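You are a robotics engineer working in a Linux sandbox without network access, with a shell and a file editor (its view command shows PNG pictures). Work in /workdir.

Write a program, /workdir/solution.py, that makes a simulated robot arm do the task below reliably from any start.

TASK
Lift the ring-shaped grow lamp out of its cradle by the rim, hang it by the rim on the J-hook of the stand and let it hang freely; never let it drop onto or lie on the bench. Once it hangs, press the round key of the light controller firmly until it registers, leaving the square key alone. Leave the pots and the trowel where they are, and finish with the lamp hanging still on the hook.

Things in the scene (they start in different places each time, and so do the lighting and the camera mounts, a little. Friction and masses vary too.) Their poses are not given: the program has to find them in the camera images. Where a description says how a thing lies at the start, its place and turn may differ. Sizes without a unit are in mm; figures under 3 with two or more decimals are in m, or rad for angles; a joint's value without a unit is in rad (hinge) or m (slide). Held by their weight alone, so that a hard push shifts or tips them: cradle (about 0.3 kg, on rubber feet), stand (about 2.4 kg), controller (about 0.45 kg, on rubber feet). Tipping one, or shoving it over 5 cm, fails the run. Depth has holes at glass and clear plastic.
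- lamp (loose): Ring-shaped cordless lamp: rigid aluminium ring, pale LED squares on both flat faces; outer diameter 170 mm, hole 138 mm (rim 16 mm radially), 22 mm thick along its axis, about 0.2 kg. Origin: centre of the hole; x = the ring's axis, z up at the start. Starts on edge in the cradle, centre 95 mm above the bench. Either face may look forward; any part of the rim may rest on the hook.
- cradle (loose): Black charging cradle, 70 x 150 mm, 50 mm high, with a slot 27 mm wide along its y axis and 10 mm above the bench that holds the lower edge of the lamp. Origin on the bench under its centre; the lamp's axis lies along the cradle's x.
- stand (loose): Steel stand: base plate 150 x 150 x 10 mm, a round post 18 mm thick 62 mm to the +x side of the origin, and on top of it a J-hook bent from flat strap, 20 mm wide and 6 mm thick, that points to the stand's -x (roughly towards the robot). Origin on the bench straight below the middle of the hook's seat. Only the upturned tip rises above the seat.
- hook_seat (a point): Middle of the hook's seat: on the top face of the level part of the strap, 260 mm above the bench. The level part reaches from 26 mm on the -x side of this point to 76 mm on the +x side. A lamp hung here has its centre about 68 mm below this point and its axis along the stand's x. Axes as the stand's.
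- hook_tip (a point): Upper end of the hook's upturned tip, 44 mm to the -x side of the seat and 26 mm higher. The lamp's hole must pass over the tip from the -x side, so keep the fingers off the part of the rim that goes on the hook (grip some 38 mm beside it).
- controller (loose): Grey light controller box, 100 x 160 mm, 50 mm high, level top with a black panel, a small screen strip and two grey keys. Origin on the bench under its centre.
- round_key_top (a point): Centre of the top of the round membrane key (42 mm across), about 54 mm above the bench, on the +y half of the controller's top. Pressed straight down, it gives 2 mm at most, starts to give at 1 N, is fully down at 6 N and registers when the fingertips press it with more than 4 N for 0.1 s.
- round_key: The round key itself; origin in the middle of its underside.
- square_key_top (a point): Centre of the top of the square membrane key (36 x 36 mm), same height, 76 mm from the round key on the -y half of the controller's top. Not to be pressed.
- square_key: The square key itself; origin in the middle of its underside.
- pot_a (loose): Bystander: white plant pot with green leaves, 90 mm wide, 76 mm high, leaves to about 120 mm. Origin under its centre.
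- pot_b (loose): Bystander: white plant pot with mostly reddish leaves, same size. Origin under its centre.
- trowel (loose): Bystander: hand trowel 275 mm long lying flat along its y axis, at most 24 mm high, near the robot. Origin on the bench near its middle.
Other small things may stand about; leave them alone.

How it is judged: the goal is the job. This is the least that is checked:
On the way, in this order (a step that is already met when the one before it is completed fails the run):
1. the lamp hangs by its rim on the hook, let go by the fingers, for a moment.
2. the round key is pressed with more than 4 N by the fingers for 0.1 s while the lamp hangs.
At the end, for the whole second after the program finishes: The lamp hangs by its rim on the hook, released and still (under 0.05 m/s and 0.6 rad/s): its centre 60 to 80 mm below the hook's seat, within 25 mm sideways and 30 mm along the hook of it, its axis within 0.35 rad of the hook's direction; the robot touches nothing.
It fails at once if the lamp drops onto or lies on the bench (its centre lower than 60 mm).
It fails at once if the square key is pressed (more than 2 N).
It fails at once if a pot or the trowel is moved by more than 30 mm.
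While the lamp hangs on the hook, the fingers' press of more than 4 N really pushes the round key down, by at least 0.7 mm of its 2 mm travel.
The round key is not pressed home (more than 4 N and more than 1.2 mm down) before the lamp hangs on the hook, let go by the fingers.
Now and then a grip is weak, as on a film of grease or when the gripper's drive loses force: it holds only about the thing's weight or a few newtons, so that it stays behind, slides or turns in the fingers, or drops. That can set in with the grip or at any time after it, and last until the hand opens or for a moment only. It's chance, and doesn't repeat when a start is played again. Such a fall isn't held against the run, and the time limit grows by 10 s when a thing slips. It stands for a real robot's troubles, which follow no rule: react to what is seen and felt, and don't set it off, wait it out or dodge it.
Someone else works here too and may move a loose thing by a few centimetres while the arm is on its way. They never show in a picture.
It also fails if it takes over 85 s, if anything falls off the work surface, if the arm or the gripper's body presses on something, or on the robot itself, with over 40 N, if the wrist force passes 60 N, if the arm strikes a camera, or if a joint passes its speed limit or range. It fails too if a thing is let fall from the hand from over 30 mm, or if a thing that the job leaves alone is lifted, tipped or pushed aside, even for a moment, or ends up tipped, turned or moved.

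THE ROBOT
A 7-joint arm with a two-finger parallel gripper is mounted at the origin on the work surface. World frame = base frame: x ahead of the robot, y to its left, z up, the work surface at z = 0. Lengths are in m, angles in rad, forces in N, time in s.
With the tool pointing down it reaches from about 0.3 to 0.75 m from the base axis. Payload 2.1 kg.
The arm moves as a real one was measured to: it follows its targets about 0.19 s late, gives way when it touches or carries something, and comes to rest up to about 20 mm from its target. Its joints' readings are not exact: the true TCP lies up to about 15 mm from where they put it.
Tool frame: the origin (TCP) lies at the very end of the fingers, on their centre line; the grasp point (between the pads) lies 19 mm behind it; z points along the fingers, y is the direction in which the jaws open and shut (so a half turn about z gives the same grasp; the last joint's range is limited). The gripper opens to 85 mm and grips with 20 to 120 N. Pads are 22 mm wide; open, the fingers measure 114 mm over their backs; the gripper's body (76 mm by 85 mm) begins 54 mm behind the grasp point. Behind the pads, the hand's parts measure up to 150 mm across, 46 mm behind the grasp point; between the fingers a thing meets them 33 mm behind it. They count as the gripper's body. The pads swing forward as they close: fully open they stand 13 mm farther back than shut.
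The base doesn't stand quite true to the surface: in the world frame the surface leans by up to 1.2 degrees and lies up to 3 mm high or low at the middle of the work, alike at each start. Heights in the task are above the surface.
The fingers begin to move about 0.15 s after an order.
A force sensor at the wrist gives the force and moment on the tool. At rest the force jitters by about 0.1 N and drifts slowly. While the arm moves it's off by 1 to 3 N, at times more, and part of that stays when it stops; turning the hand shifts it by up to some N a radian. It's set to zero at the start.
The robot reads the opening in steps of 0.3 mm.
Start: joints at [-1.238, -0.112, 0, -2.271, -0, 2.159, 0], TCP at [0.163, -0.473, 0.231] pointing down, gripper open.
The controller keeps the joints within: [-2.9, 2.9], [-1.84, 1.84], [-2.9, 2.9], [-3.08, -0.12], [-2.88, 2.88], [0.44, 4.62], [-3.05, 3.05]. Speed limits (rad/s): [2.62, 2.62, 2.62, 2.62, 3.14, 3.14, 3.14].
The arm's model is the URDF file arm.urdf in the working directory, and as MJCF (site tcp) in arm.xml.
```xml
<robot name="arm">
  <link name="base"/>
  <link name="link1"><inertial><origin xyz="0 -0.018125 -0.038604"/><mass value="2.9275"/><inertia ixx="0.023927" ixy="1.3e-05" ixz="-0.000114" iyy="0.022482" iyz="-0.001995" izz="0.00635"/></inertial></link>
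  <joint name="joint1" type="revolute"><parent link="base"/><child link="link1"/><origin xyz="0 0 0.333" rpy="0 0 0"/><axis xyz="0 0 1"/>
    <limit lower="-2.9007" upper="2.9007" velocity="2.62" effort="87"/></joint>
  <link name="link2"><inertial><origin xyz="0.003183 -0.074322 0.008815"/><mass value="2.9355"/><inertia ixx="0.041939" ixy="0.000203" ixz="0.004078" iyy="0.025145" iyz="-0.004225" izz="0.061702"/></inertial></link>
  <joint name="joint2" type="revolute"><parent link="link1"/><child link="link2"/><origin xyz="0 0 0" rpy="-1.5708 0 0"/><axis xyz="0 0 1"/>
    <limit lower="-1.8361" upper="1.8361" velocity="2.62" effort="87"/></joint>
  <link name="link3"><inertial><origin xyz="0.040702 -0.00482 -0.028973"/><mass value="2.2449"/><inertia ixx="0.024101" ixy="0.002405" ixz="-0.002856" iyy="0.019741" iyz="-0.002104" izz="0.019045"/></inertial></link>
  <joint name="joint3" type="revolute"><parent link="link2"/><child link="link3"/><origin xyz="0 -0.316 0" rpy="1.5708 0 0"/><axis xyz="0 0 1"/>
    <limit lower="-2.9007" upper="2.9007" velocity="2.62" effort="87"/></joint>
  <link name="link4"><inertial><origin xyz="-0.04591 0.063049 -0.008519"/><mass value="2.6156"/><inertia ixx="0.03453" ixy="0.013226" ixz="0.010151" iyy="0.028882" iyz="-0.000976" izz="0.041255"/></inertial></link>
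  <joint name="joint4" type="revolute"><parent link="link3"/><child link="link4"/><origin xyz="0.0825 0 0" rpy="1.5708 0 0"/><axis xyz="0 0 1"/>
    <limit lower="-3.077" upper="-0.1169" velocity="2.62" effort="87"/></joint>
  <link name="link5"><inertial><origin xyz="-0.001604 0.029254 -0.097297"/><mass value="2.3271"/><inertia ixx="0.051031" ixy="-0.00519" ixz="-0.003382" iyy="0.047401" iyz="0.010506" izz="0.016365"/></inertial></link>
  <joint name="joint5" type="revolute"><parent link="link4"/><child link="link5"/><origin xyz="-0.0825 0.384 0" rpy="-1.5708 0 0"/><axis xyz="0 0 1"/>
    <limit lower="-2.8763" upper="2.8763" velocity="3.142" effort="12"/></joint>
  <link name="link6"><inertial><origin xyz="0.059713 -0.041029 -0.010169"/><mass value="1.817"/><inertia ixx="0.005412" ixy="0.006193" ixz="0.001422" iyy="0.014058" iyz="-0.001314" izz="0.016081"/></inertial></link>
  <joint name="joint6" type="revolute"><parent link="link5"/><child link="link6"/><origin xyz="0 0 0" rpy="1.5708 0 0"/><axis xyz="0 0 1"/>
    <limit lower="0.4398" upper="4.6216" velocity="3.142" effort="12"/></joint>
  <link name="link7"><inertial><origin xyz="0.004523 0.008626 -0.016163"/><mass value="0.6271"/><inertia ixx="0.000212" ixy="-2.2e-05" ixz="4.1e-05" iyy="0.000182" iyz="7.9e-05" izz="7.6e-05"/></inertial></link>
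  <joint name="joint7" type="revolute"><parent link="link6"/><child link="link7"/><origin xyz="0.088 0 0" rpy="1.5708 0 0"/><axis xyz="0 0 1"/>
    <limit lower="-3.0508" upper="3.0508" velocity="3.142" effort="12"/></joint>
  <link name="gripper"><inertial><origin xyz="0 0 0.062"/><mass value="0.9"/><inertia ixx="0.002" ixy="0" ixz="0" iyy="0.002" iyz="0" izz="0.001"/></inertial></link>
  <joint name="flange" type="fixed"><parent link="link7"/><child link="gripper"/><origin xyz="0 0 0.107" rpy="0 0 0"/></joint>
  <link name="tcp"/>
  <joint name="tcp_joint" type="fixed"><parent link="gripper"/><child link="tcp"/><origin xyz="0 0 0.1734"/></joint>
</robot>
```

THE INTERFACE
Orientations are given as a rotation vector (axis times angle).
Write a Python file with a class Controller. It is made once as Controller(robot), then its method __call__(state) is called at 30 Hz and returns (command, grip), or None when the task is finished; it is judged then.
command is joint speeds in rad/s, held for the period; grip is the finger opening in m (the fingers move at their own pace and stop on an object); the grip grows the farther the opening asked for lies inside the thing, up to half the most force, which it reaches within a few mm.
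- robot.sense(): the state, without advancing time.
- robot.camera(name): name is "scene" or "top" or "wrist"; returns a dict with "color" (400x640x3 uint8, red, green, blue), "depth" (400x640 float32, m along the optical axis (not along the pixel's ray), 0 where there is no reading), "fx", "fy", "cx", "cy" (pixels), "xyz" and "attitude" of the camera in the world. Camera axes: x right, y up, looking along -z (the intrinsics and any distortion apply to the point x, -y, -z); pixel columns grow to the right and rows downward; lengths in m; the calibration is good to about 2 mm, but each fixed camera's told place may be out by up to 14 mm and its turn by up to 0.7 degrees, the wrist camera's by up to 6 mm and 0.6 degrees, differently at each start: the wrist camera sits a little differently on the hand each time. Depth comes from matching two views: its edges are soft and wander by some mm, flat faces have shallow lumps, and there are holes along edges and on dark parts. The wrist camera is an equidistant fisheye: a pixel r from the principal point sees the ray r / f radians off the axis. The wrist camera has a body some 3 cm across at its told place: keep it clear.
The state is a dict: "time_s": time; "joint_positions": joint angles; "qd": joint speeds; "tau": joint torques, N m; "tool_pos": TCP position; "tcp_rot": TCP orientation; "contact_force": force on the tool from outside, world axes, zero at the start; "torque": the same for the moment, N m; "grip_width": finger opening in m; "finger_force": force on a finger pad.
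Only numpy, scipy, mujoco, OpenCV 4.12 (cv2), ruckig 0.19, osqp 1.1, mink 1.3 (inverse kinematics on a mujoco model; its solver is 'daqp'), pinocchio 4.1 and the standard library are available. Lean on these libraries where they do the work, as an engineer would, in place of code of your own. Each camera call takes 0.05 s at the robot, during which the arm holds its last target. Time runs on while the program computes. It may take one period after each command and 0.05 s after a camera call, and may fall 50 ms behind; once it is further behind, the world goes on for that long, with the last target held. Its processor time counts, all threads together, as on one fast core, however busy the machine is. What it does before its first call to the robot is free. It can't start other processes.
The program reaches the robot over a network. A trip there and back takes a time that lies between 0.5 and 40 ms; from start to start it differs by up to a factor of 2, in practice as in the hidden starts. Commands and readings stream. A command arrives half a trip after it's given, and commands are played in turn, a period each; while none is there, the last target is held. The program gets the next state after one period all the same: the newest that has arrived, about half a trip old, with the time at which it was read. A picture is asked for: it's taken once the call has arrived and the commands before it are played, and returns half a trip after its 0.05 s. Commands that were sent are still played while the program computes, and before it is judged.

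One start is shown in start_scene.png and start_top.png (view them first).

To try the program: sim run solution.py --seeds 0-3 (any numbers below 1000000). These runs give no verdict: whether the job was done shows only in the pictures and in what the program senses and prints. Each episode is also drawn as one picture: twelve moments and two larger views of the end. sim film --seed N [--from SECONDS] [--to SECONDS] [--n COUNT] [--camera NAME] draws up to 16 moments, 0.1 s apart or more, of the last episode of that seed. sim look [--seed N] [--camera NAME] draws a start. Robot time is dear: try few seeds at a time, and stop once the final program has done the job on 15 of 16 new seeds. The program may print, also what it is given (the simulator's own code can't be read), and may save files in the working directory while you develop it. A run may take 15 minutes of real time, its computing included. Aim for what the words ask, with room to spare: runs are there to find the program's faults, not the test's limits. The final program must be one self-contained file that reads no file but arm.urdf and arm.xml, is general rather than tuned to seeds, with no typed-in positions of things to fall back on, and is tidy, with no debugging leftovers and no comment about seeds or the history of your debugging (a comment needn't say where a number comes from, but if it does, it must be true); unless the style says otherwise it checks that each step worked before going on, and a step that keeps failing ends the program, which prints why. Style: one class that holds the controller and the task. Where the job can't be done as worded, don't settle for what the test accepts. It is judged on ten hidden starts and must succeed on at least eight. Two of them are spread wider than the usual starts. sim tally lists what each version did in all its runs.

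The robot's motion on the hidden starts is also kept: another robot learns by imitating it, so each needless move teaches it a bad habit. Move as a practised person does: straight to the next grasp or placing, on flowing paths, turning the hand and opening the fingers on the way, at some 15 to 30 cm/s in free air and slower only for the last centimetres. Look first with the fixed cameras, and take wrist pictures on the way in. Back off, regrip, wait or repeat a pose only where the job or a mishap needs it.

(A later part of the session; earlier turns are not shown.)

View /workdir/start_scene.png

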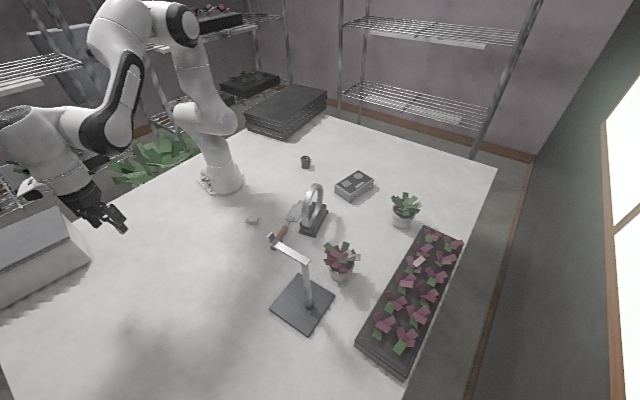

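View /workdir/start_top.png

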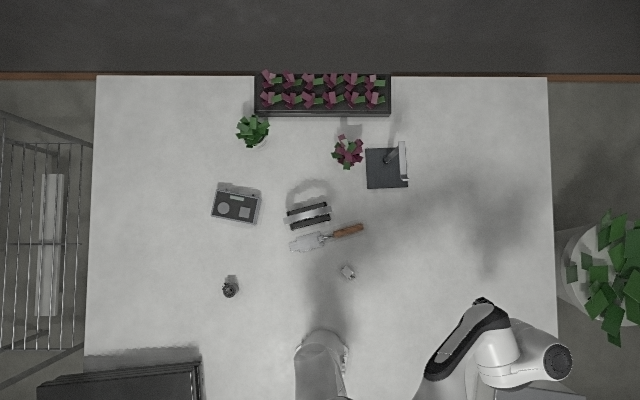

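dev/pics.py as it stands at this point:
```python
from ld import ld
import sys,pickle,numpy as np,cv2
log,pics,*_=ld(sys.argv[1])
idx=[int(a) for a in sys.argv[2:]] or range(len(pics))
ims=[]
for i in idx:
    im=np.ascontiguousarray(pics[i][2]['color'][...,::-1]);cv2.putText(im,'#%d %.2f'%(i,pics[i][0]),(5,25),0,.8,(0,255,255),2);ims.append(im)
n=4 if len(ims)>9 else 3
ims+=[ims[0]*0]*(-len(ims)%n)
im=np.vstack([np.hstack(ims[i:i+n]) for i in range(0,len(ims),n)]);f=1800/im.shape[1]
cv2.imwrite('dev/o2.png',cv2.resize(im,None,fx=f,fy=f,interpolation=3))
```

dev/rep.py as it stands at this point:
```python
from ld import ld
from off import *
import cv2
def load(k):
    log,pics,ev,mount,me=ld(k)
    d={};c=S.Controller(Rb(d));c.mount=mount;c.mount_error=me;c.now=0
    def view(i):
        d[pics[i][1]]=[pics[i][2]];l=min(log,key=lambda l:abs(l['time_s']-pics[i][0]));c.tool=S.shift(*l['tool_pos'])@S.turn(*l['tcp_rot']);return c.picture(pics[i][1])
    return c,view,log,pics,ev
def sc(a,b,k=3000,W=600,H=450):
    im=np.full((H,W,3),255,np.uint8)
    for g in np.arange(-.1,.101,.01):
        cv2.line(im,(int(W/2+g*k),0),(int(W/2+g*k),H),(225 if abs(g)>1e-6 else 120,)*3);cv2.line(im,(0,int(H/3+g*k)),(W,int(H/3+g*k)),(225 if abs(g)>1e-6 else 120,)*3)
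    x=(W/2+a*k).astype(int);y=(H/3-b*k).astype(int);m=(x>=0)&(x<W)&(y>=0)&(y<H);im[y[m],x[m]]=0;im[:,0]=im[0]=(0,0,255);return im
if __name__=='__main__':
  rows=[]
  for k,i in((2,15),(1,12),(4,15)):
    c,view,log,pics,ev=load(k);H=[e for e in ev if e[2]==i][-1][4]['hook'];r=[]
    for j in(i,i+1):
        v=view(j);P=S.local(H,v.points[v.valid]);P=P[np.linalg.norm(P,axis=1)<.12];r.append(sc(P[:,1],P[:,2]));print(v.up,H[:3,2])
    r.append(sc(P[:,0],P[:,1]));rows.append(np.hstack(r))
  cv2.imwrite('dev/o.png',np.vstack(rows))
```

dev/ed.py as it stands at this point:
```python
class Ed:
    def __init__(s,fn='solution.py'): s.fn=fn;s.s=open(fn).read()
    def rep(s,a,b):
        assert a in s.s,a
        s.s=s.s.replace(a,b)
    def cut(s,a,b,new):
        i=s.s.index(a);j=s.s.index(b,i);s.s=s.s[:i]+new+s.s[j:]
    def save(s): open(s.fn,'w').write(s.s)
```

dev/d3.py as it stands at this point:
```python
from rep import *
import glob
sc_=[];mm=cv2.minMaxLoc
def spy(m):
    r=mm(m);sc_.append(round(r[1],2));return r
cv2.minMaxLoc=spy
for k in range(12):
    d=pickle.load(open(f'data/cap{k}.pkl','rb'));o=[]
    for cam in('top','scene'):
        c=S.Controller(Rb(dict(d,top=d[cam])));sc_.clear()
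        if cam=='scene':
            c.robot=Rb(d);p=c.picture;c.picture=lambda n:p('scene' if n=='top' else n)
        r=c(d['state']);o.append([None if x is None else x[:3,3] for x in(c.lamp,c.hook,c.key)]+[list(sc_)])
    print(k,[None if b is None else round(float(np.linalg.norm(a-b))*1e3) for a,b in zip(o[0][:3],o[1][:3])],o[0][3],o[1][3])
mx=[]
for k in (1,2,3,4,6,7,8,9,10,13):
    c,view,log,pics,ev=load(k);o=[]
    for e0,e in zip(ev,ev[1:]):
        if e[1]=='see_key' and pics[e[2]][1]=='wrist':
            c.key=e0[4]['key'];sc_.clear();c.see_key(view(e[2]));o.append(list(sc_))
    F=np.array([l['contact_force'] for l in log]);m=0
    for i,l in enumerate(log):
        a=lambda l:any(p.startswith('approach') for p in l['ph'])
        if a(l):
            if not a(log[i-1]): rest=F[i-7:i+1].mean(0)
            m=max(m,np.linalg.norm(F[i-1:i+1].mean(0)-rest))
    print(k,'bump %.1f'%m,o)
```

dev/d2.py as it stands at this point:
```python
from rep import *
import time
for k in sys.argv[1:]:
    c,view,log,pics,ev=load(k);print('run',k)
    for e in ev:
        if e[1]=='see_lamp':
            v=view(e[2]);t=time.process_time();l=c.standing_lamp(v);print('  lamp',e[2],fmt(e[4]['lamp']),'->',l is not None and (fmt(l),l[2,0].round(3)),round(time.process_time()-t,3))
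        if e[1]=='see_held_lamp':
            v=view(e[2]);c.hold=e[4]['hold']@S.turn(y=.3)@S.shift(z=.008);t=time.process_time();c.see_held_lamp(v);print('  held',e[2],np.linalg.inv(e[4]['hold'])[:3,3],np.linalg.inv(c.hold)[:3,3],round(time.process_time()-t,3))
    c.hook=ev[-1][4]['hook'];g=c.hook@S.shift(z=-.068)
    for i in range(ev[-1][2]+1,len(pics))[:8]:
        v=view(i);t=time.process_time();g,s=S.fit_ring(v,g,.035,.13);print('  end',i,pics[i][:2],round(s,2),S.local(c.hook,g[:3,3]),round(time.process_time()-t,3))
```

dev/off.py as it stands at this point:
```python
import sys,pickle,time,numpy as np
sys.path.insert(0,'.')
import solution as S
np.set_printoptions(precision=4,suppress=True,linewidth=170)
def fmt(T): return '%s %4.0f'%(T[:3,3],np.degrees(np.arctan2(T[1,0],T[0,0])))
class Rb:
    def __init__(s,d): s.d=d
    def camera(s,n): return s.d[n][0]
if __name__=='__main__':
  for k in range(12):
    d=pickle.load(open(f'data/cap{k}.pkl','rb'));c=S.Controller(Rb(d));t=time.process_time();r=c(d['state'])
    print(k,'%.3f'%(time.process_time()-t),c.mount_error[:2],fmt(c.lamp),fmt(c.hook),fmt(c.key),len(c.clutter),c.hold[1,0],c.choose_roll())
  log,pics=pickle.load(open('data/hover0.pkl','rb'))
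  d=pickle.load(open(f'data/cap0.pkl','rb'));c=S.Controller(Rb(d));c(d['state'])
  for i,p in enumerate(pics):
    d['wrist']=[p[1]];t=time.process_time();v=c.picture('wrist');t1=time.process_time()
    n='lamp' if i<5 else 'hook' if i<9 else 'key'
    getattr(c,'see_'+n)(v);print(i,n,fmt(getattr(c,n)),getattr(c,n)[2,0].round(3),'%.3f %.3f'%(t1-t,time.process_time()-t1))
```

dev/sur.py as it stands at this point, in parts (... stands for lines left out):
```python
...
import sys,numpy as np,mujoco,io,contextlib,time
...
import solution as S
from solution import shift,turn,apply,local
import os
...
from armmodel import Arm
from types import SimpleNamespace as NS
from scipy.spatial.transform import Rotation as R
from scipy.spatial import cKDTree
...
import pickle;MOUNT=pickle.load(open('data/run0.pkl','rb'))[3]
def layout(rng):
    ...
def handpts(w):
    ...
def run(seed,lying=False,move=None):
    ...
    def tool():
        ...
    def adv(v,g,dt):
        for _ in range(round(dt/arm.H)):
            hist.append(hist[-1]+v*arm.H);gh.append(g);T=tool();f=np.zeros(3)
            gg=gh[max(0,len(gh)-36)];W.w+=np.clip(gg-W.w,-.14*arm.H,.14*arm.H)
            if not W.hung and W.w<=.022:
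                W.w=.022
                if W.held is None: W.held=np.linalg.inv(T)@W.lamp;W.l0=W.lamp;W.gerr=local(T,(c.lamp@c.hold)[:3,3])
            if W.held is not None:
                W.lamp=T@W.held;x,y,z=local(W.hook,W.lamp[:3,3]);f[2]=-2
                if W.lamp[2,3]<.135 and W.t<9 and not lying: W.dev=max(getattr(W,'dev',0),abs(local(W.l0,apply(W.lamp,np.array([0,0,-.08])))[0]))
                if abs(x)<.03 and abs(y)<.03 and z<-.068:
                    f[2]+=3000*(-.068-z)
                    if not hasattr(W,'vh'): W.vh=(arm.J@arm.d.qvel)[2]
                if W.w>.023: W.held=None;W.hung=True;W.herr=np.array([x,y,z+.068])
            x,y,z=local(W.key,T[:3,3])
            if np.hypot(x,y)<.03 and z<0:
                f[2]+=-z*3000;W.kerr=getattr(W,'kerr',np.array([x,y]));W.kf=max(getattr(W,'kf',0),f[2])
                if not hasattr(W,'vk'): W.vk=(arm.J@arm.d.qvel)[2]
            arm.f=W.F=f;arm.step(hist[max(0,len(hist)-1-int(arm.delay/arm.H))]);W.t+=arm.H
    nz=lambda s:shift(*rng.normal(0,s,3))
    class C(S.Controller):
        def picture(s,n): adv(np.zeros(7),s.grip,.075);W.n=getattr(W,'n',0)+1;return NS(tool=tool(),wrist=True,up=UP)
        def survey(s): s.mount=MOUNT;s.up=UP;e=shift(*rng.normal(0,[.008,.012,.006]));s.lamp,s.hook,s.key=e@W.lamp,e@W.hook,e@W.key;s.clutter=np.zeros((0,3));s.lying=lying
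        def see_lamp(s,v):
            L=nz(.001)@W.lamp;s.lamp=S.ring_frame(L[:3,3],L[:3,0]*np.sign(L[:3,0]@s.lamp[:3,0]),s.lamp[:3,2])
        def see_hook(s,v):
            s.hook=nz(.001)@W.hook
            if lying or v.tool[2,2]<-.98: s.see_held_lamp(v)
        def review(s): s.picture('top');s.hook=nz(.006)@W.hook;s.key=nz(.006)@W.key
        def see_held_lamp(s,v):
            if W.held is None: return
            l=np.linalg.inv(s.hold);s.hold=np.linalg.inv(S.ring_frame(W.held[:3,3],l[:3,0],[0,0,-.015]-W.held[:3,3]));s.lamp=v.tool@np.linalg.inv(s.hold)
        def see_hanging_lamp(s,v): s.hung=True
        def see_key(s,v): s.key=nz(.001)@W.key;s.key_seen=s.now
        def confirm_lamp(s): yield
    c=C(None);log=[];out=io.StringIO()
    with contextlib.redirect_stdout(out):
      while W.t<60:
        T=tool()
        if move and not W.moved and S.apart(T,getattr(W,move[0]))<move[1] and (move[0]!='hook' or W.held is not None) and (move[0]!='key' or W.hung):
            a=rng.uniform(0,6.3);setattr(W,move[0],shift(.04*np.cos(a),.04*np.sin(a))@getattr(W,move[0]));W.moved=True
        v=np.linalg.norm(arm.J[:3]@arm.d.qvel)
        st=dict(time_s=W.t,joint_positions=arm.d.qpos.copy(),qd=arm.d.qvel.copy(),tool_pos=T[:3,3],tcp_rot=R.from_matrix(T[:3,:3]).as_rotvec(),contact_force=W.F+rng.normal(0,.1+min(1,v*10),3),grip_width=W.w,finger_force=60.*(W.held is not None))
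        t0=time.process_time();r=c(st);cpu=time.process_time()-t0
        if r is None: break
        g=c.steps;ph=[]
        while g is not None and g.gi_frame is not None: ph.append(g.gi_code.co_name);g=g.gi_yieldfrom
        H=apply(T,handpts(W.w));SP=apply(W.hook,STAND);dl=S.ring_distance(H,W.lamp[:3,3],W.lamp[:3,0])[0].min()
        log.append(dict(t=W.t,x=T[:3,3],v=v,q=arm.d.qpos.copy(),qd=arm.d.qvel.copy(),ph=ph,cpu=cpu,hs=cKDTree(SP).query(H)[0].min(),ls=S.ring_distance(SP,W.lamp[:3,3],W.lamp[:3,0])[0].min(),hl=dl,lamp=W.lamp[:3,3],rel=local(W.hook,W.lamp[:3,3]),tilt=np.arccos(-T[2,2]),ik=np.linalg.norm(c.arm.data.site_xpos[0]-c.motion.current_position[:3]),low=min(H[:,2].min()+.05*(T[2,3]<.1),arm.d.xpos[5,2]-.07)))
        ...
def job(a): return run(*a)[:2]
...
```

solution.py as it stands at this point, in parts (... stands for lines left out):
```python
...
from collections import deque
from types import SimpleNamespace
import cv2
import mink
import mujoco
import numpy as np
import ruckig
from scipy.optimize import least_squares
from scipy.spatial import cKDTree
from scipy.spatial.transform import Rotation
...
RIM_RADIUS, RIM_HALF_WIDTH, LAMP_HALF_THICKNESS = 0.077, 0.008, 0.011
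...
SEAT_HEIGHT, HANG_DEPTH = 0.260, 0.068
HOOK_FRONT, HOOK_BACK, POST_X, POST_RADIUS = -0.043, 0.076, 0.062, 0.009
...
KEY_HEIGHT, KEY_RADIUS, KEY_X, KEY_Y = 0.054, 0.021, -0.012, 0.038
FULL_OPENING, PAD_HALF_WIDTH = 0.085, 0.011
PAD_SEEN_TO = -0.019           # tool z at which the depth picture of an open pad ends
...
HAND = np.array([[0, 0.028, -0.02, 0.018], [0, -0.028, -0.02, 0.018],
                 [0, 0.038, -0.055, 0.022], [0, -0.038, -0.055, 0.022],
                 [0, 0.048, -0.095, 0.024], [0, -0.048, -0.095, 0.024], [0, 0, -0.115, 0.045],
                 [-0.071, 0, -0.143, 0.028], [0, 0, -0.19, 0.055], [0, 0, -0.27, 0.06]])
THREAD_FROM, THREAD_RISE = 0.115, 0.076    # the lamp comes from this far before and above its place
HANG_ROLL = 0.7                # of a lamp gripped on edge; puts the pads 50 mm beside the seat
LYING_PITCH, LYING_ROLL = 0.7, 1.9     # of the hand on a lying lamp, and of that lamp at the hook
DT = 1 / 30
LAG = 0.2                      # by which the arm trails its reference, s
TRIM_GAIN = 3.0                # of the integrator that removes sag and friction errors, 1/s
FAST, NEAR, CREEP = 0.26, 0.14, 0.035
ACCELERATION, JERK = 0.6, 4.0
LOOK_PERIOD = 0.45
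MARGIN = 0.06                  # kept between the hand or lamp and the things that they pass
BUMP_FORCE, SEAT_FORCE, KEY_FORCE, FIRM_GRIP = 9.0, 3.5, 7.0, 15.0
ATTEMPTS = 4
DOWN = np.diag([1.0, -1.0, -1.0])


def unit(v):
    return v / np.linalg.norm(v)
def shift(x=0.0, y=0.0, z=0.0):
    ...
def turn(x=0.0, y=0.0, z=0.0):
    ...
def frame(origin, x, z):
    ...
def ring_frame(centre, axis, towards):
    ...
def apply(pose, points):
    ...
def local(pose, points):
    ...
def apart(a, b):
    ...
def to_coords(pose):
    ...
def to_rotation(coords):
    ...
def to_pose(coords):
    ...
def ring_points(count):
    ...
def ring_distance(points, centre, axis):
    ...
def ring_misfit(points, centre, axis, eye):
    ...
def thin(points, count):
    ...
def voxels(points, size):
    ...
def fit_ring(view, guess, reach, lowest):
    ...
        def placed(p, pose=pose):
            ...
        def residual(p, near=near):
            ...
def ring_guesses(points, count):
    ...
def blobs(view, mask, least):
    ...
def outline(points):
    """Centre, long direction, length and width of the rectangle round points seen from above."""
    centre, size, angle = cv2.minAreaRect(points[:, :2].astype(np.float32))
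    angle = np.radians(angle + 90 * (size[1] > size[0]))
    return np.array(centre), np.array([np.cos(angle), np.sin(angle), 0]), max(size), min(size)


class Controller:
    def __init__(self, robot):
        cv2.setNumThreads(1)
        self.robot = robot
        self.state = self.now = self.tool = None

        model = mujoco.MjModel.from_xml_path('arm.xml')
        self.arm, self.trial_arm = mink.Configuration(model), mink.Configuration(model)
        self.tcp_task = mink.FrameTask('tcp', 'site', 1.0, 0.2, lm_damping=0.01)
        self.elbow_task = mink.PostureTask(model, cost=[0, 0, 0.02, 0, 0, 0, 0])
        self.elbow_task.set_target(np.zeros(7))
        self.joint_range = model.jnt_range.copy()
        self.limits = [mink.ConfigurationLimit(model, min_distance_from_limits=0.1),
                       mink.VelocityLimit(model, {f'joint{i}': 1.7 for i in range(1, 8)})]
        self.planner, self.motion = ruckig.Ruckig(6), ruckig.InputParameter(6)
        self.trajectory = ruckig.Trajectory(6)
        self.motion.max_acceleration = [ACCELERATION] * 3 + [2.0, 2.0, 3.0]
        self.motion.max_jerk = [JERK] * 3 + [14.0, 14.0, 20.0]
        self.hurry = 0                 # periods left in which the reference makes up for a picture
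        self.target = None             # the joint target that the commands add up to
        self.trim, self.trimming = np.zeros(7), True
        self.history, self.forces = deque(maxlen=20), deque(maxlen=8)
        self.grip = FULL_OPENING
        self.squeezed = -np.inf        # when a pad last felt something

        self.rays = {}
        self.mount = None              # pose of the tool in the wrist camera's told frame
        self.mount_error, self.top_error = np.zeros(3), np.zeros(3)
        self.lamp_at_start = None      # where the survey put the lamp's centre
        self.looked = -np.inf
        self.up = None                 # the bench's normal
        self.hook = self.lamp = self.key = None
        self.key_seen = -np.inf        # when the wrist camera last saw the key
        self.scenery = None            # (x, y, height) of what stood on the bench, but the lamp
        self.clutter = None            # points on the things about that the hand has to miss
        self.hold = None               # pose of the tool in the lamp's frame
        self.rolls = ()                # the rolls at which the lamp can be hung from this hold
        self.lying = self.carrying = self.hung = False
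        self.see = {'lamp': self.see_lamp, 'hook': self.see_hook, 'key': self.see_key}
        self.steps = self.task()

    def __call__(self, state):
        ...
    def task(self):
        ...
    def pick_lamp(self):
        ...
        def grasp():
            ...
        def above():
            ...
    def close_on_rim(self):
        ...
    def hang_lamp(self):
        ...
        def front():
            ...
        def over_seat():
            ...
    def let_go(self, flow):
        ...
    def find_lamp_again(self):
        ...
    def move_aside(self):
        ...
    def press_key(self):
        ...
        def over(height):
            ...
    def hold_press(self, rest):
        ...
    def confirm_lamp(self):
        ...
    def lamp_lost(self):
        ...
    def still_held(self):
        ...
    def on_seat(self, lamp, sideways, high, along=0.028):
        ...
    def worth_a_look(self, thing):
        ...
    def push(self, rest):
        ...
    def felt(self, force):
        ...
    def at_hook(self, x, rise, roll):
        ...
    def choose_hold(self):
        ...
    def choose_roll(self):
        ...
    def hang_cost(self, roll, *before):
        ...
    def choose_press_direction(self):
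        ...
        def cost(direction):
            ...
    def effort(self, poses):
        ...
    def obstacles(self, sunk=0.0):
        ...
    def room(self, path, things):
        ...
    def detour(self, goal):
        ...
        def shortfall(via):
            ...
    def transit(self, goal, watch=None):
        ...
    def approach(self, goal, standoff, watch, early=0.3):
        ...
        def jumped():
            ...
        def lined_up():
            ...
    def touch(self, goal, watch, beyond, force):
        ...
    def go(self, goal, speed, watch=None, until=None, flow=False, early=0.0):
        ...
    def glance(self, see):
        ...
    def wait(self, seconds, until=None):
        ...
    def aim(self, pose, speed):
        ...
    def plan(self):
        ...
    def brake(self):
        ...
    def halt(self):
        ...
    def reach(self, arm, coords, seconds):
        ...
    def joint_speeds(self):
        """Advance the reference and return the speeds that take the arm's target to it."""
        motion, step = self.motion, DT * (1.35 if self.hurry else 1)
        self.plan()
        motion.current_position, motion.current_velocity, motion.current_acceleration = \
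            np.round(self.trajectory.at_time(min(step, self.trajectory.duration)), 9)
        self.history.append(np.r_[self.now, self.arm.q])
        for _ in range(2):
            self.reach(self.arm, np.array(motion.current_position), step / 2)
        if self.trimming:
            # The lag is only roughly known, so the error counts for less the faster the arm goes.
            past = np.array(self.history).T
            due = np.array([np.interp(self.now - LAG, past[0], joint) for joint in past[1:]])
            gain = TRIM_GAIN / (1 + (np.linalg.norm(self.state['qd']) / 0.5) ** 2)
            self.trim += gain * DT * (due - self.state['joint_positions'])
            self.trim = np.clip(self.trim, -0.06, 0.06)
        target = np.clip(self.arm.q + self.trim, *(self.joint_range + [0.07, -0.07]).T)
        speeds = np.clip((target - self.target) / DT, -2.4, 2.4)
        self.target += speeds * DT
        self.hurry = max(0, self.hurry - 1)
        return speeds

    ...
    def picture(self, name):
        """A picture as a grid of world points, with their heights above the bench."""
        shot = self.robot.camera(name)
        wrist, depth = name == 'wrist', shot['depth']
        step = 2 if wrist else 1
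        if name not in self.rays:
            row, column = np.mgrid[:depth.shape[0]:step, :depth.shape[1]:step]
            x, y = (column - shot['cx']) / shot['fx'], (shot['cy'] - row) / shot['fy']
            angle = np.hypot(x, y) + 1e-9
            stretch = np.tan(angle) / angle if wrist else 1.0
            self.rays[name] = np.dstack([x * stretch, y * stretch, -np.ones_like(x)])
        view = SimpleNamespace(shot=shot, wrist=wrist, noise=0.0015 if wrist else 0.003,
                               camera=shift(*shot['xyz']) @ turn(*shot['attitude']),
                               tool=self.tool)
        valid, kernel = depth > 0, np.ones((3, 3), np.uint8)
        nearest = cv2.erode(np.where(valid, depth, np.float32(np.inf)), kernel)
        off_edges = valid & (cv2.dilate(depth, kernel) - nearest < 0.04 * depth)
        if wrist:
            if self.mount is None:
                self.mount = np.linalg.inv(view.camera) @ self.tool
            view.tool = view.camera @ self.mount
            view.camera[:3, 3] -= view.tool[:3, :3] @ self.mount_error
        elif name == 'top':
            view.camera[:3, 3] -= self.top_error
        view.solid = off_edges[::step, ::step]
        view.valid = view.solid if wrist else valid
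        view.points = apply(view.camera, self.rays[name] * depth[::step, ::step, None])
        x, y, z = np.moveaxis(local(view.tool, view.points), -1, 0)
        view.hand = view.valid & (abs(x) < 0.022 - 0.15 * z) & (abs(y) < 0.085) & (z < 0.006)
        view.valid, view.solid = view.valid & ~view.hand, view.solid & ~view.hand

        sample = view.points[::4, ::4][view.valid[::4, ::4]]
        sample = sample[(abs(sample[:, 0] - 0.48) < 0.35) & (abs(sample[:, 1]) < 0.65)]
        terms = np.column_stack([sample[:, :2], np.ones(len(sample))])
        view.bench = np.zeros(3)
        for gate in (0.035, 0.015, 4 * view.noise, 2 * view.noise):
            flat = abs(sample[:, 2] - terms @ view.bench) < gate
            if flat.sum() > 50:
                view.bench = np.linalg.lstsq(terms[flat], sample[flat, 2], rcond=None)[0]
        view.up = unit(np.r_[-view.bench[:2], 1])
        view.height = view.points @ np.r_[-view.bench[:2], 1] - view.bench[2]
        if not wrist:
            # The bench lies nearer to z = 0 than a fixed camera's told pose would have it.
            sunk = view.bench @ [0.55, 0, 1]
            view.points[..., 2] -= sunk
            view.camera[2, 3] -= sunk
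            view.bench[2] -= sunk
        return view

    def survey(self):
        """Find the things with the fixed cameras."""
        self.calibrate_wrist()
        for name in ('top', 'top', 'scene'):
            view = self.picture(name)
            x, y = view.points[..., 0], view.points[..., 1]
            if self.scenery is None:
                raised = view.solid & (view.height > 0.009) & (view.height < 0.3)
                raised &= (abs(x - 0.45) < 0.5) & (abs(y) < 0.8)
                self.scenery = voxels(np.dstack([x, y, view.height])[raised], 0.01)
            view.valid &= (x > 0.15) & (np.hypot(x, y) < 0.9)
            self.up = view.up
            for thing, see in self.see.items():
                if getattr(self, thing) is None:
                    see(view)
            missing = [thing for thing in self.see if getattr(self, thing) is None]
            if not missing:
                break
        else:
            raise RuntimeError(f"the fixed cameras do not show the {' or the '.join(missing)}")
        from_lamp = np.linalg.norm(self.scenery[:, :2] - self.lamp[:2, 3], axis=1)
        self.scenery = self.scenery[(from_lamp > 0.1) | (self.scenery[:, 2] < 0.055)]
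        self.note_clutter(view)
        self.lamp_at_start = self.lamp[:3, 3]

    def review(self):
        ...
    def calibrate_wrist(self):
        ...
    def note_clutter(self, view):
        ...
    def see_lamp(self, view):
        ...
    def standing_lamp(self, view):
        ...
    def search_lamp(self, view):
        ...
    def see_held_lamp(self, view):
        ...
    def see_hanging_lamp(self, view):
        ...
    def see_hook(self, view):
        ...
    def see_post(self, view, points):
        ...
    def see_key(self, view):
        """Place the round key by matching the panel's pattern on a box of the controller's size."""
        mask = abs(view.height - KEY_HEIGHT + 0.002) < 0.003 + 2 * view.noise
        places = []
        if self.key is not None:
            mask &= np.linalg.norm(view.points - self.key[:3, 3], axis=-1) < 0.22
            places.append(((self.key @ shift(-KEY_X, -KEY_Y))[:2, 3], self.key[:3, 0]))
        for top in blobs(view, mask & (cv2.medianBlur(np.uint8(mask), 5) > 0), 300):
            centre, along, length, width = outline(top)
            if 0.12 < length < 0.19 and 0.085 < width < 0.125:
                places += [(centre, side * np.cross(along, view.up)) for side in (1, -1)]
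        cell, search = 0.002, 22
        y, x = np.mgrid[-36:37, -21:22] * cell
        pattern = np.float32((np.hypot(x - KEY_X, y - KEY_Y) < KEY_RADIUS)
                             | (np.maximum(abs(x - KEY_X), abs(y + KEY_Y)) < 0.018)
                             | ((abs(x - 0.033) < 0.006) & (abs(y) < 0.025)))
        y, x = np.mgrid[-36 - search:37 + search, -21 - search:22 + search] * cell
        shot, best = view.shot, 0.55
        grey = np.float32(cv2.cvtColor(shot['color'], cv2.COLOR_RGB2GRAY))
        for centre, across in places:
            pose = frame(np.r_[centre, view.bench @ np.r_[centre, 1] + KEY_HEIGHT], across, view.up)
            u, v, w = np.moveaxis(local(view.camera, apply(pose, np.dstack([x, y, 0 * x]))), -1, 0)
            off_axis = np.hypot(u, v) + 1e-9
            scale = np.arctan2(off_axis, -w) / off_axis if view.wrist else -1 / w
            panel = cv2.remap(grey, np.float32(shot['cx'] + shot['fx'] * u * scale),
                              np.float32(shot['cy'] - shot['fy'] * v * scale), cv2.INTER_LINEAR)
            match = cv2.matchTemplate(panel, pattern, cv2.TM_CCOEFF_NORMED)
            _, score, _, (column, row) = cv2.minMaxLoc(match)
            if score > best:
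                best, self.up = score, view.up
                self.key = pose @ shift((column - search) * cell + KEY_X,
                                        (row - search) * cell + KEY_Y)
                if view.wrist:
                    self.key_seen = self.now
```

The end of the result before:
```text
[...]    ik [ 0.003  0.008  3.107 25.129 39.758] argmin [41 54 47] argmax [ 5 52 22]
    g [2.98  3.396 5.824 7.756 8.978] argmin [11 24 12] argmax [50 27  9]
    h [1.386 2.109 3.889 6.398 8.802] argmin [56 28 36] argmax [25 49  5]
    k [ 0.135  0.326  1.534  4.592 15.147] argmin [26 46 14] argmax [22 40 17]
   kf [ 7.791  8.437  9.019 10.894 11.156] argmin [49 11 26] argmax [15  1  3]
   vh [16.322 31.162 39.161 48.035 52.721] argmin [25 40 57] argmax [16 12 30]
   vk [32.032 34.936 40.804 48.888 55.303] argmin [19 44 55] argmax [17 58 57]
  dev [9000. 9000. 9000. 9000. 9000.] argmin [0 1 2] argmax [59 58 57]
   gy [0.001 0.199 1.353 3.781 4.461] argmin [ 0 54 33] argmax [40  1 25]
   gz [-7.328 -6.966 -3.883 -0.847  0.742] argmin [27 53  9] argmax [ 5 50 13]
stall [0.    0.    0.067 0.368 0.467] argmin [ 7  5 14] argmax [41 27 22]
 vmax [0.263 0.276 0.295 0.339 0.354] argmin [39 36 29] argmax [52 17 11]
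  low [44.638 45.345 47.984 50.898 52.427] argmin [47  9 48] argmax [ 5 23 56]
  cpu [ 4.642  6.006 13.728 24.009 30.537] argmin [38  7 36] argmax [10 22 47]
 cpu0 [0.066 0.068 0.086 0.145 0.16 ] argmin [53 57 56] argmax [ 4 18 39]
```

```bash
cd /workdir; sed -i 's/W.lamp\[:3,0\])\[0\]/W.lamp[:3,0])/g' dev/sur.py; python dev/pics.py 13 12 13 14 15 16 17; cat > dev/d4.py <<'E'
from rep import *
for k in range(12):
    d=pickle.load(open(f'data/cap{k}.pkl','rb'))
    c=S.Controller(Rb(d));c(d['state']);ref=[x[:3,3] for x in(c.lamp,c.hook,c.key)];o=[]
    for j in (0,1):
      for f in (None,.04,.02):
        c.lamp=c.hook=c.key=None;c.robot=Rb(dict(scene=d['scene'][j:]));v=c.picture('scene');D=v.shot['depth']
        if f: K=np.ones((3,3),'u1');v.valid&=cv2.dilate(D,K)-cv2.erode(np.where(D>0,D,np.float32(9)),K)<f*D
        v.valid&=(v.points[...,0]>.15)&(np.hypot(v.points[...,0],v.points[...,1])<.9)
        for s in c.see.values(): s(v)
        o.append([None if b is None else round(float(np.linalg.norm(a-b[:3,3]))*1e3) for a,b in zip(ref,(c.lamp,c.hook,c.key))])
    print(k,o)
E
python dev/d4.py
```

View /workdir/dev/o2.png

```text
0 [[12, 19, 12], [11, 15, 11], [11, 11, None], [12, None, 12], [11, 10, 12], [11, None, 12]]
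1 [[25, None, 33], [25, 26, 33], [None, 27, None], [26, None, 31], [26, 25, 31], [None, 27, None]]
2 [[None, 7, 8], [12, None, 8], [12, None, 9], [None, 7, 8], [12, None, 7], [11, None, 9]]
3 [[None, None, 16], [None, 16, 16], [None, 16, 17], [17, 22, 16], [None, 22, 16], [None, None, 18]]
4 [[10, None, 9], [10, 10, 8], [10, 8, 8], [10, None, 9], [9, 9, 8], [10, 9, 8]]
5 [[None, None, 6], [4, 7, 6], [None, 3, 6], [5, None, 7], [6, 4, 7], [None, 2, 7]]
6 [[16, 7, None], [16, None, None], [15, None, None], [17, 7, None], [16, 7, None], [16, None, None]]
7 [[None, 31, 25], [17, None, 24], [17, None, None], [18, None, 24], [17, None, 23], [17, None, None]]
8 [[9, 11, 8], [9, 11, 7], [9, None, 9], [9, 9, 8], [9, None, 8], [10, None, 7]]
9 [[12, None, 12], [20, 10, 11], [None, 16, 11], [14, None, 11], [None, None, 11], [None, 10, 11]]
10 [[8, None, 11], [9, 8, 10], [9, 8, 10], [9, None, 10], [9, 7, 11], [10, 12, 10]]
11 [[9, 6, 10], [10, 9, 11], [11, None, 12], [11, 7, 9], [11, 9, 11], [12, None, 11]]
```

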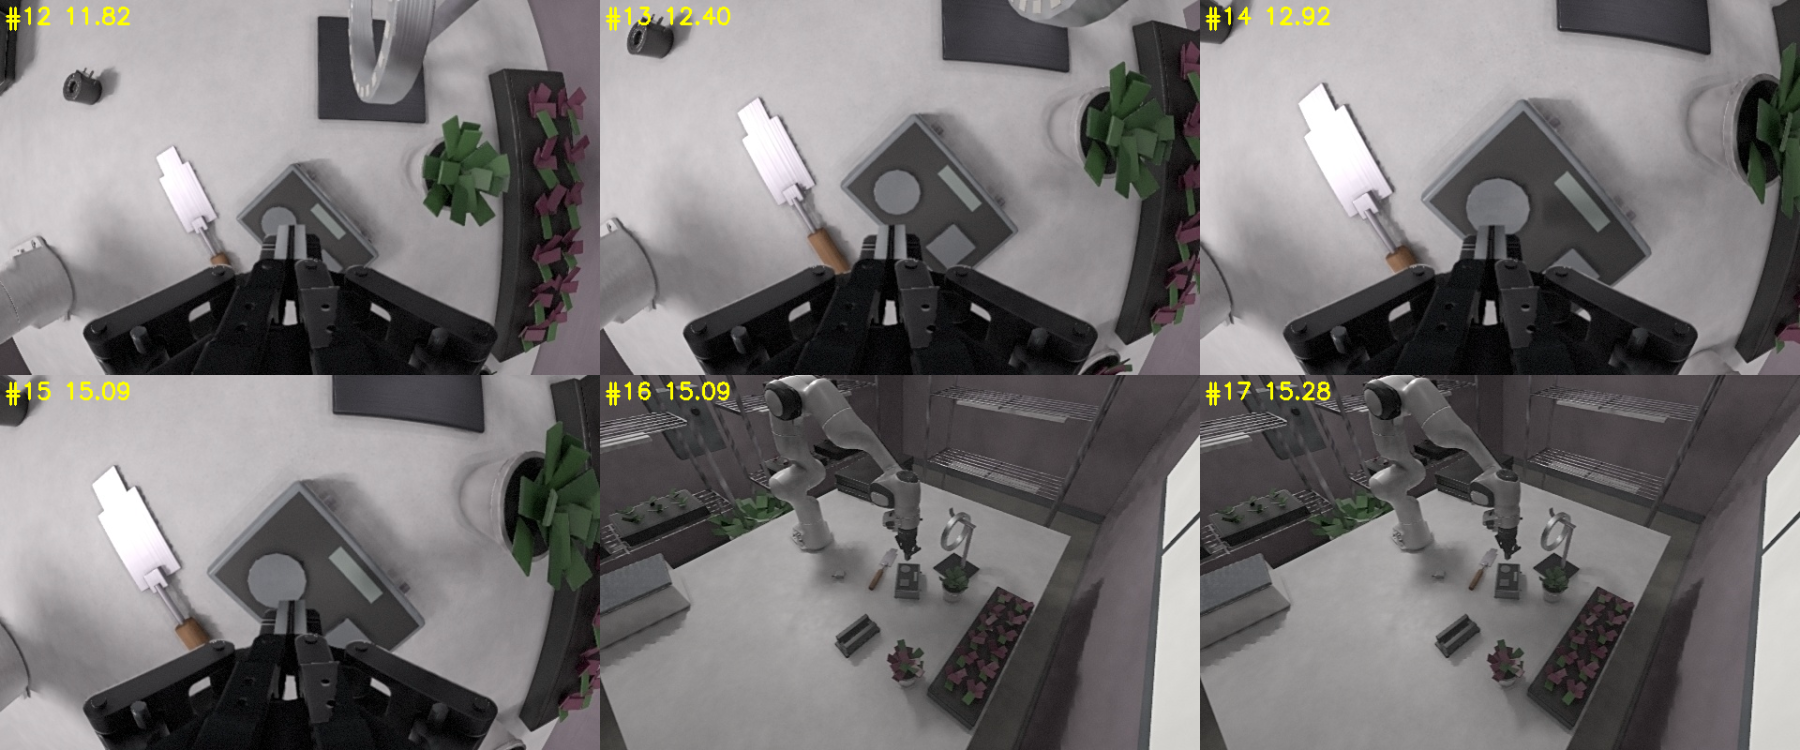

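```bash
cd /workdir/dev; python - <<'E'
from ed import Ed
e=Ed('../solution.py')
e.rep('''class Controller:''','''def match_pattern(image, seen, pattern):
    """Normalised correlation of a 0/1 pattern with the seen pixels of the image, at each shift."""
    def total(values, weights=np.ones_like(pattern)):
        return cv2.matchTemplate(values, weights, cv2.TM_CCORR)

    image = image * seen
    count, bright, grey = total(seen) + 1, total(seen, pattern), total(image)
    spread = (total(image ** 2) - grey ** 2 / count) * (bright - bright ** 2 / count)
    score = (total(image, pattern) - grey * bright / count) / np.sqrt(np.maximum(spread, 1))
    return score * (count > 0.5 * pattern.size) * (bright > 0.4 * pattern.sum())


class Controller:''')
e.cut("        shot, best = view.shot","        for centre, across","""        shot, best = view.shot, 0.65
        grey = np.float32(cv2.cvtColor(shot['color'], cv2.COLOR_RGB2GRAY))
        open_view = cv2.resize(1 - cv2.dilate(np.float32(view.hand), np.ones((7, 7))),
                               grey.shape[::-1])
""")
e.cut("            panel = cv2.remap","            if score > best","""            pixels = np.float32(np.dstack([shot['cx'] + shot['fx'] * u * scale,
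                                           shot['cy'] - shot['fy'] * v * scale]))
            panel = cv2.remap(grey, pixels, None, cv2.INTER_LINEAR)
            seen = np.floor(cv2.remap(open_view, pixels, None, cv2.INTER_NEAREST))
            _, score, _, (column, row) = cv2.minMaxLoc(match_pattern(panel, seen, pattern))
""")
e.rep("for name in ('top', 'top', 'scene'):","for name in ('top', 'top', 'scene', 'scene'):")
e.rep("view.valid = view.solid if wrist else valid","view.valid = valid if name == 'top' else view.solid")
e.rep("min_distance_from_limits=0.1)","min_distance_from_limits=0.13)")
e.rep("[0.07, -0.07]","[0.1, -0.1]")
e.rep("BUMP_FORCE, SEAT_FORCE, KEY_FORCE, FIRM_GRIP = 9.0","BUMP_FORCE, SEAT_FORCE, KEY_FORCE, FIRM_GRIP = 8.0")
e.save()
E
cd ..; python dev/d3.py; python dev/d2.py 6 7 13| grep end; export OMP_NUM_THREADS=1; python dev/sur.py 100 | grep -E "^ *(T|hs|ls|hl|lim|ik|[0-9]+) ";  python dev/sur.py 40 1 | grep -E "^ *(T|hs|ls|hl|lim|ik|[0-9]+) "
```

```text
0 [11, 15, 11] [0.89, 0.33] [0.68, 0.35]
Stopped: the fixed cameras do not show the key.
1 [25, 26, None] [0.86, 0.29] [0.65, 0.31, 0.65, 0.31, 0.65, 0.31, 0.65, 0.31]
Stopped: the fixed cameras do not show the hook.
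2 [12, None, 8] [0.91, 0.33] [0.75, 0.27]
Stopped: the fixed cameras do not show the lamp.
3 [None, 16, 16] [0.84, 0.45] [0.86, 0.26]
4 [10, 10, 8] [0.91, 0.56] [0.8, 0.35]
5 [4, 7, 6] [0.85, 0.24] [0.71, 0.15]
Stopped: the fixed cameras do not show the hook or the key.
6 [16, None, None] [0.88, 0.45] []
Stopped: the fixed cameras do not show the hook or the key.
7 [17, None, None] [0.92, 0.35] [0.63, 0.34, 0.63, 0.34, 0.63, 0.34, 0.63, 0.34]
8 [9, 11, 7] [0.88, 0.33] [0.77, 0.25]
9 [20, 10, 11] [0.91, 0.4] [0.84, 0.33]
10 [9, 8, 10] [0.86, 0.24] [0.75, 0.18]
11 [10, 9, 11] [0.88, 0.32] [0.74, 0.32]
1 bump 3.2 [[0.0], [0.0], [0.82, 0.92, 0.41], [0.8, 0.83, 0.52], [0.82, 0.82, 0.5]]
2 bump 3.6 [[0.77, 0.82, 0.21], [0.83, 0.83, 0.2], [0.83, 0.85, 0.23], [0.82, 0.79, 0.22], [0.79, 0.81, 0.27]]
3 bump 3.8 [[0.0], [-0.0], [0.8, 0.84, 0.27], [0.8, 0.8, 0.22], [0.82, 0.83, 0.21], [0.83, 0.8, 0.22], [0.8, 0.77, 0.21]]
4 bump 3.8 [[0.0], [0.19], [0.68, 0.84, 0.34], [0.81, 0.79, 0.31], [0.84, 0.85, 0.33], [0.81, 0.83, 0.35], [0.77, 0.76, 0.3]]
6 bump 4.5 [[0.78, 0.83, 0.46], [0.81, 0.83, 0.45], [0.8, 0.81, 0.34], [0.84, 0.8, 0.27]]
7 bump 4.6 [[0.76, 0.76, 0.2], [0.81, 0.82, 0.21], [0.85, 0.82, 0.21], [0.84, 0.87, 0.23], [0.79, 0.82, 0.32], [0.75, 0.76, 0.24], [0.79, 0.78, 0.26]]
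8 bump 3.5 [[0.29, 0.32, 0.15], [0.85, 0.89, 0.28], [0.84, 0.85, 0.23], [0.86, 0.88, 0.22]]
9 bump 4.2 [[0.84], [0.83, 0.91, 0.29], [0.76, 0.74, 0.21], [0.81, 0.84, 0.24]]
10 bump 3.5 [[0.7, 0.7, 0.22], [0.82, 0.79, 0.28], [0.9, 0.88, 0.36], [0.16, 0.2, 0.22], [0.89, 0.88, 0.26]]
13 bump 3.5 [[0.86, 0.88, 0.17], [0.83, 0.88, 0.27], [0.83, 0.84, 0.22], [0.87, 0.88, 0.22]]
  end 17 (15.6667, 'scene') 0.5 [ 0.0019  0.0131 -0.0751] 0.022
  end 18 (15.85, 'scene') 0.5 [ 0.0007  0.0126 -0.0756] 0.016
  end 19 (15.9917, 'scene') 0.54 [ 0.0015  0.0125 -0.0758] 0.013
  end 20 (16.075, 'scene') 0.54 [-0.0043  0.0122 -0.0759] 0.015
  end 21 (16.15, 'scene') 0.46 [-0.0049  0.0123 -0.0758] 0.011
  end 22 (16.225, 'scene') 0.46 [-0.0054  0.0128 -0.0753] 0.011
  end 20 (17.575, 'scene') 0.75 [-0.0094  0.0039 -0.077 ] 0.03
  end 21 (17.775, 'scene') 0.75 [-0.0102  0.0033 -0.0768] 0.018
  end 22 (17.925, 'scene') 0.75 [-0.0099  0.0035 -0.0772] 0.013
  end 23 (18.05, 'scene') 0.75 [-0.0101  0.0034 -0.0769] 0.011
  end 24 (18.1333, 'scene') 0.75 [-0.0101  0.0043 -0.0764] 0.011
  end 25 (18.2167, 'scene') 0.75 [-0.01    0.0036 -0.077 ] 0.012
  end 26 (18.3, 'scene') 0.75 [-0.0101  0.0036 -0.0769] 0.01
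  end 16 (15.0917, 'scene') 0.71 [-0.0075  0.0171 -0.0666] 0.014
  end 17 (15.275, 'scene') 0.79 [-0.0087  0.0175 -0.0663] 0.011
  end 18 (15.425, 'scene') 0.75 [-0.0085  0.0167 -0.0667] 0.01
  end 19 (15.5083, 'scene') 0.75 [-0.0079  0.0162 -0.0676] 0.012
  end 20 (15.5833, 'scene') 0.75 [-0.0087  0.0163 -0.0669] 0.011
  end 21 (15.65, 'scene') 0.71 [-0.0083  0.0169 -0.0668] 0.011
    T [13.067 13.729 15.412 17.8   19.208] argmin [70 15 55] argmax [75 49 28]
   hs [ 8.453 10.816 14.795 19.372 20.719] argmin [13 32 29] argmax [59 10 75]
   ls [13.153 23.282 34.256 43.986 49.077] argmin [13 16 94] argmax [39 21 59]
   hl [13.998 15.583 19.842 23.093 24.902] argmin [25  0 97] argmax [86  7 85]
  lim [0.111 0.147 0.43  0.734 0.806] argmin [17  6 85] argmax [23  0 56]
   ik [0.001 0.003 0.025 0.45  4.904] argmin [ 1 50 59] argmax [ 6 17 13]
    T [14.217 14.584 16.408 18.369 19.2  ] argmin [29 39 37] argmax [28 19 10]
   hs [ 1.517 20.867 30.688 35.95  38.672] argmin [26 27  8] argmax [22 25 23]
   ls [12.225 20.646 39.312 48.812 53.432] argmin [27 25 26] argmax [ 6 33  7]
   hl [ 9.932 10.567 15.654 22.787 24.813] argmin [ 9  6 33] argmax [22  1 31]
  lim [0.09  0.099 0.117 0.497 0.699] argmin [25 38  4] argmax [24  0 23]
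   ik [ 0.008  0.022  3.474 28.299 36.089] argmin [24 26 16] argmax [ 5 22 11]
```

```bash
cd /workdir; sed -i 's/shot, best = view.shot, 0.65/shot, best = view.shot, 0.62/' solution.py; mk(){ cat solution.py dev/tail.py dev/$3 > dev/inj_$1.py; echo "$2" >> dev/inj_$1.py; }
mk e "WHEN=lambda s:local(s.hook,s.tool[:3,3])[0]>-.04 and apart(s.tool,s.hook)<.1;HOLD=.2" inj.py; sim run dev/inj_e.py --seeds 8; python dev/an.py 15 | grep -v see_key;  sim film --seed 8 --from 7 --to 14.5 --n 16 >/dev/null; cp pics/$(ls -t pics | head -1) dev/f.png
```

View /workdir/dev/f.png

```text
seed 8: ran (19.12 s)
  peaks (forces smoothed over 0.04 s; joint_speed as a share of its limit): {'wrist_N': 9.75, 'joint_speed': 0.41}
  printed:
    inject at 10.1583
    The lamp slipped out of the fingers.
    Done: the round key was pressed and the lamp hangs still on the hook.
    log 15
seed 8 drawn, picture: /workdir/pics/film_29_8.png
1 run
0.00 pick_lamp:315 transit:660 [ 0.1631 -0.4719  0.2295]
0.00     see_lamp #1 top 0.016 [0.4987 0.4184 0.0978]   37
0.00     see_hook #1 top 0.000 [ 0.472  -0.2698  0.2558]   -6
3.88 pick_lamp:316 approach:674 [0.4456 0.315  0.2489]
3.88     see_lamp #2 wrist 0.016 [0.5058 0.4138 0.1025]   33
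4.42     see_lamp #3 wrist 0.012 [0.5023 0.4149 0.1028]   34
4.88 pick_lamp:320 [0.4966 0.42   0.1778]
5.14 pick_lamp:322 close_on_rim:334 [0.5031 0.4192 0.1536]
5.14     see_hook #4 top 0.012 [ 0.477  -0.2742  0.2561]   -4
5.46 pick_lamp:322 close_on_rim:336 [0.5049 0.4195 0.1525]
5.53 pick_lamp:327 [0.505  0.4194 0.1529]
6.26 hang_lamp:355 transit:659 [0.5011 0.4133 0.2065]
8.59 hang_lamp:355 transit:660 [ 0.3749 -0.0488  0.3388]
8.99 hang_lamp:357 approach:674 [ 0.3461 -0.1428  0.3431]
9.09     see_held_lamp #5 wrist 0.012 [ 0.0015 -0.0002  0.0497]   90 centre in tool [ 0.0008 -0.0015  0.0497]
9.09     see_hook #5 wrist 0.020 [ 0.4681 -0.2808  0.2619]   -9 lamp in hook [-0.1459  0.0863  0.0315]
9.64     see_held_lamp #6 wrist 0.008 [ 0.002  -0.0001  0.0499]   90 centre in tool [ 0.0006 -0.002   0.0499]
9.64     see_hook #6 wrist 0.008 [ 0.4741 -0.2802  0.2614]   -9 lamp in hook [-0.0998 -0.0069  0.0136]
10.09 hang_lamp:370 [ 0.4299 -0.2585  0.3136]
10.46 hang_lamp:371 touch:708 [ 0.4748 -0.2436  0.2946]
10.53 find_lamp_again:407 let_go:399 [ 0.4787 -0.2444  0.2899]
11.62 find_lamp_again:413 [ 0.484  -0.2169  0.3854]
12.24 press_key:452 transit:660 [ 0.4807 -0.2088  0.3901]
13.85 press_key:453 approach:674 [0.5069 0.0242 0.2429]
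14.67 press_key:456 touch:708 [0.5176 0.1214 0.1359]
14.82 press_key:456 touch:706 [0.5192 0.1243 0.1134]
14.92 press_key:456 touch:708 [0.5194 0.1246 0.1004]
16.02 press_key:457 hold_press:483 [0.5232 0.1254 0.0555]
16.26 press_key:461 [0.5232 0.1254 0.0556]
17.12 confirm_lamp:497 [0.5296 0.1269 0.1036]
17.48  [0.5289 0.1267 0.1219]
cpu [(0.0, 0.116), (5.14, 0.068), (17.12, 0.093)]
```

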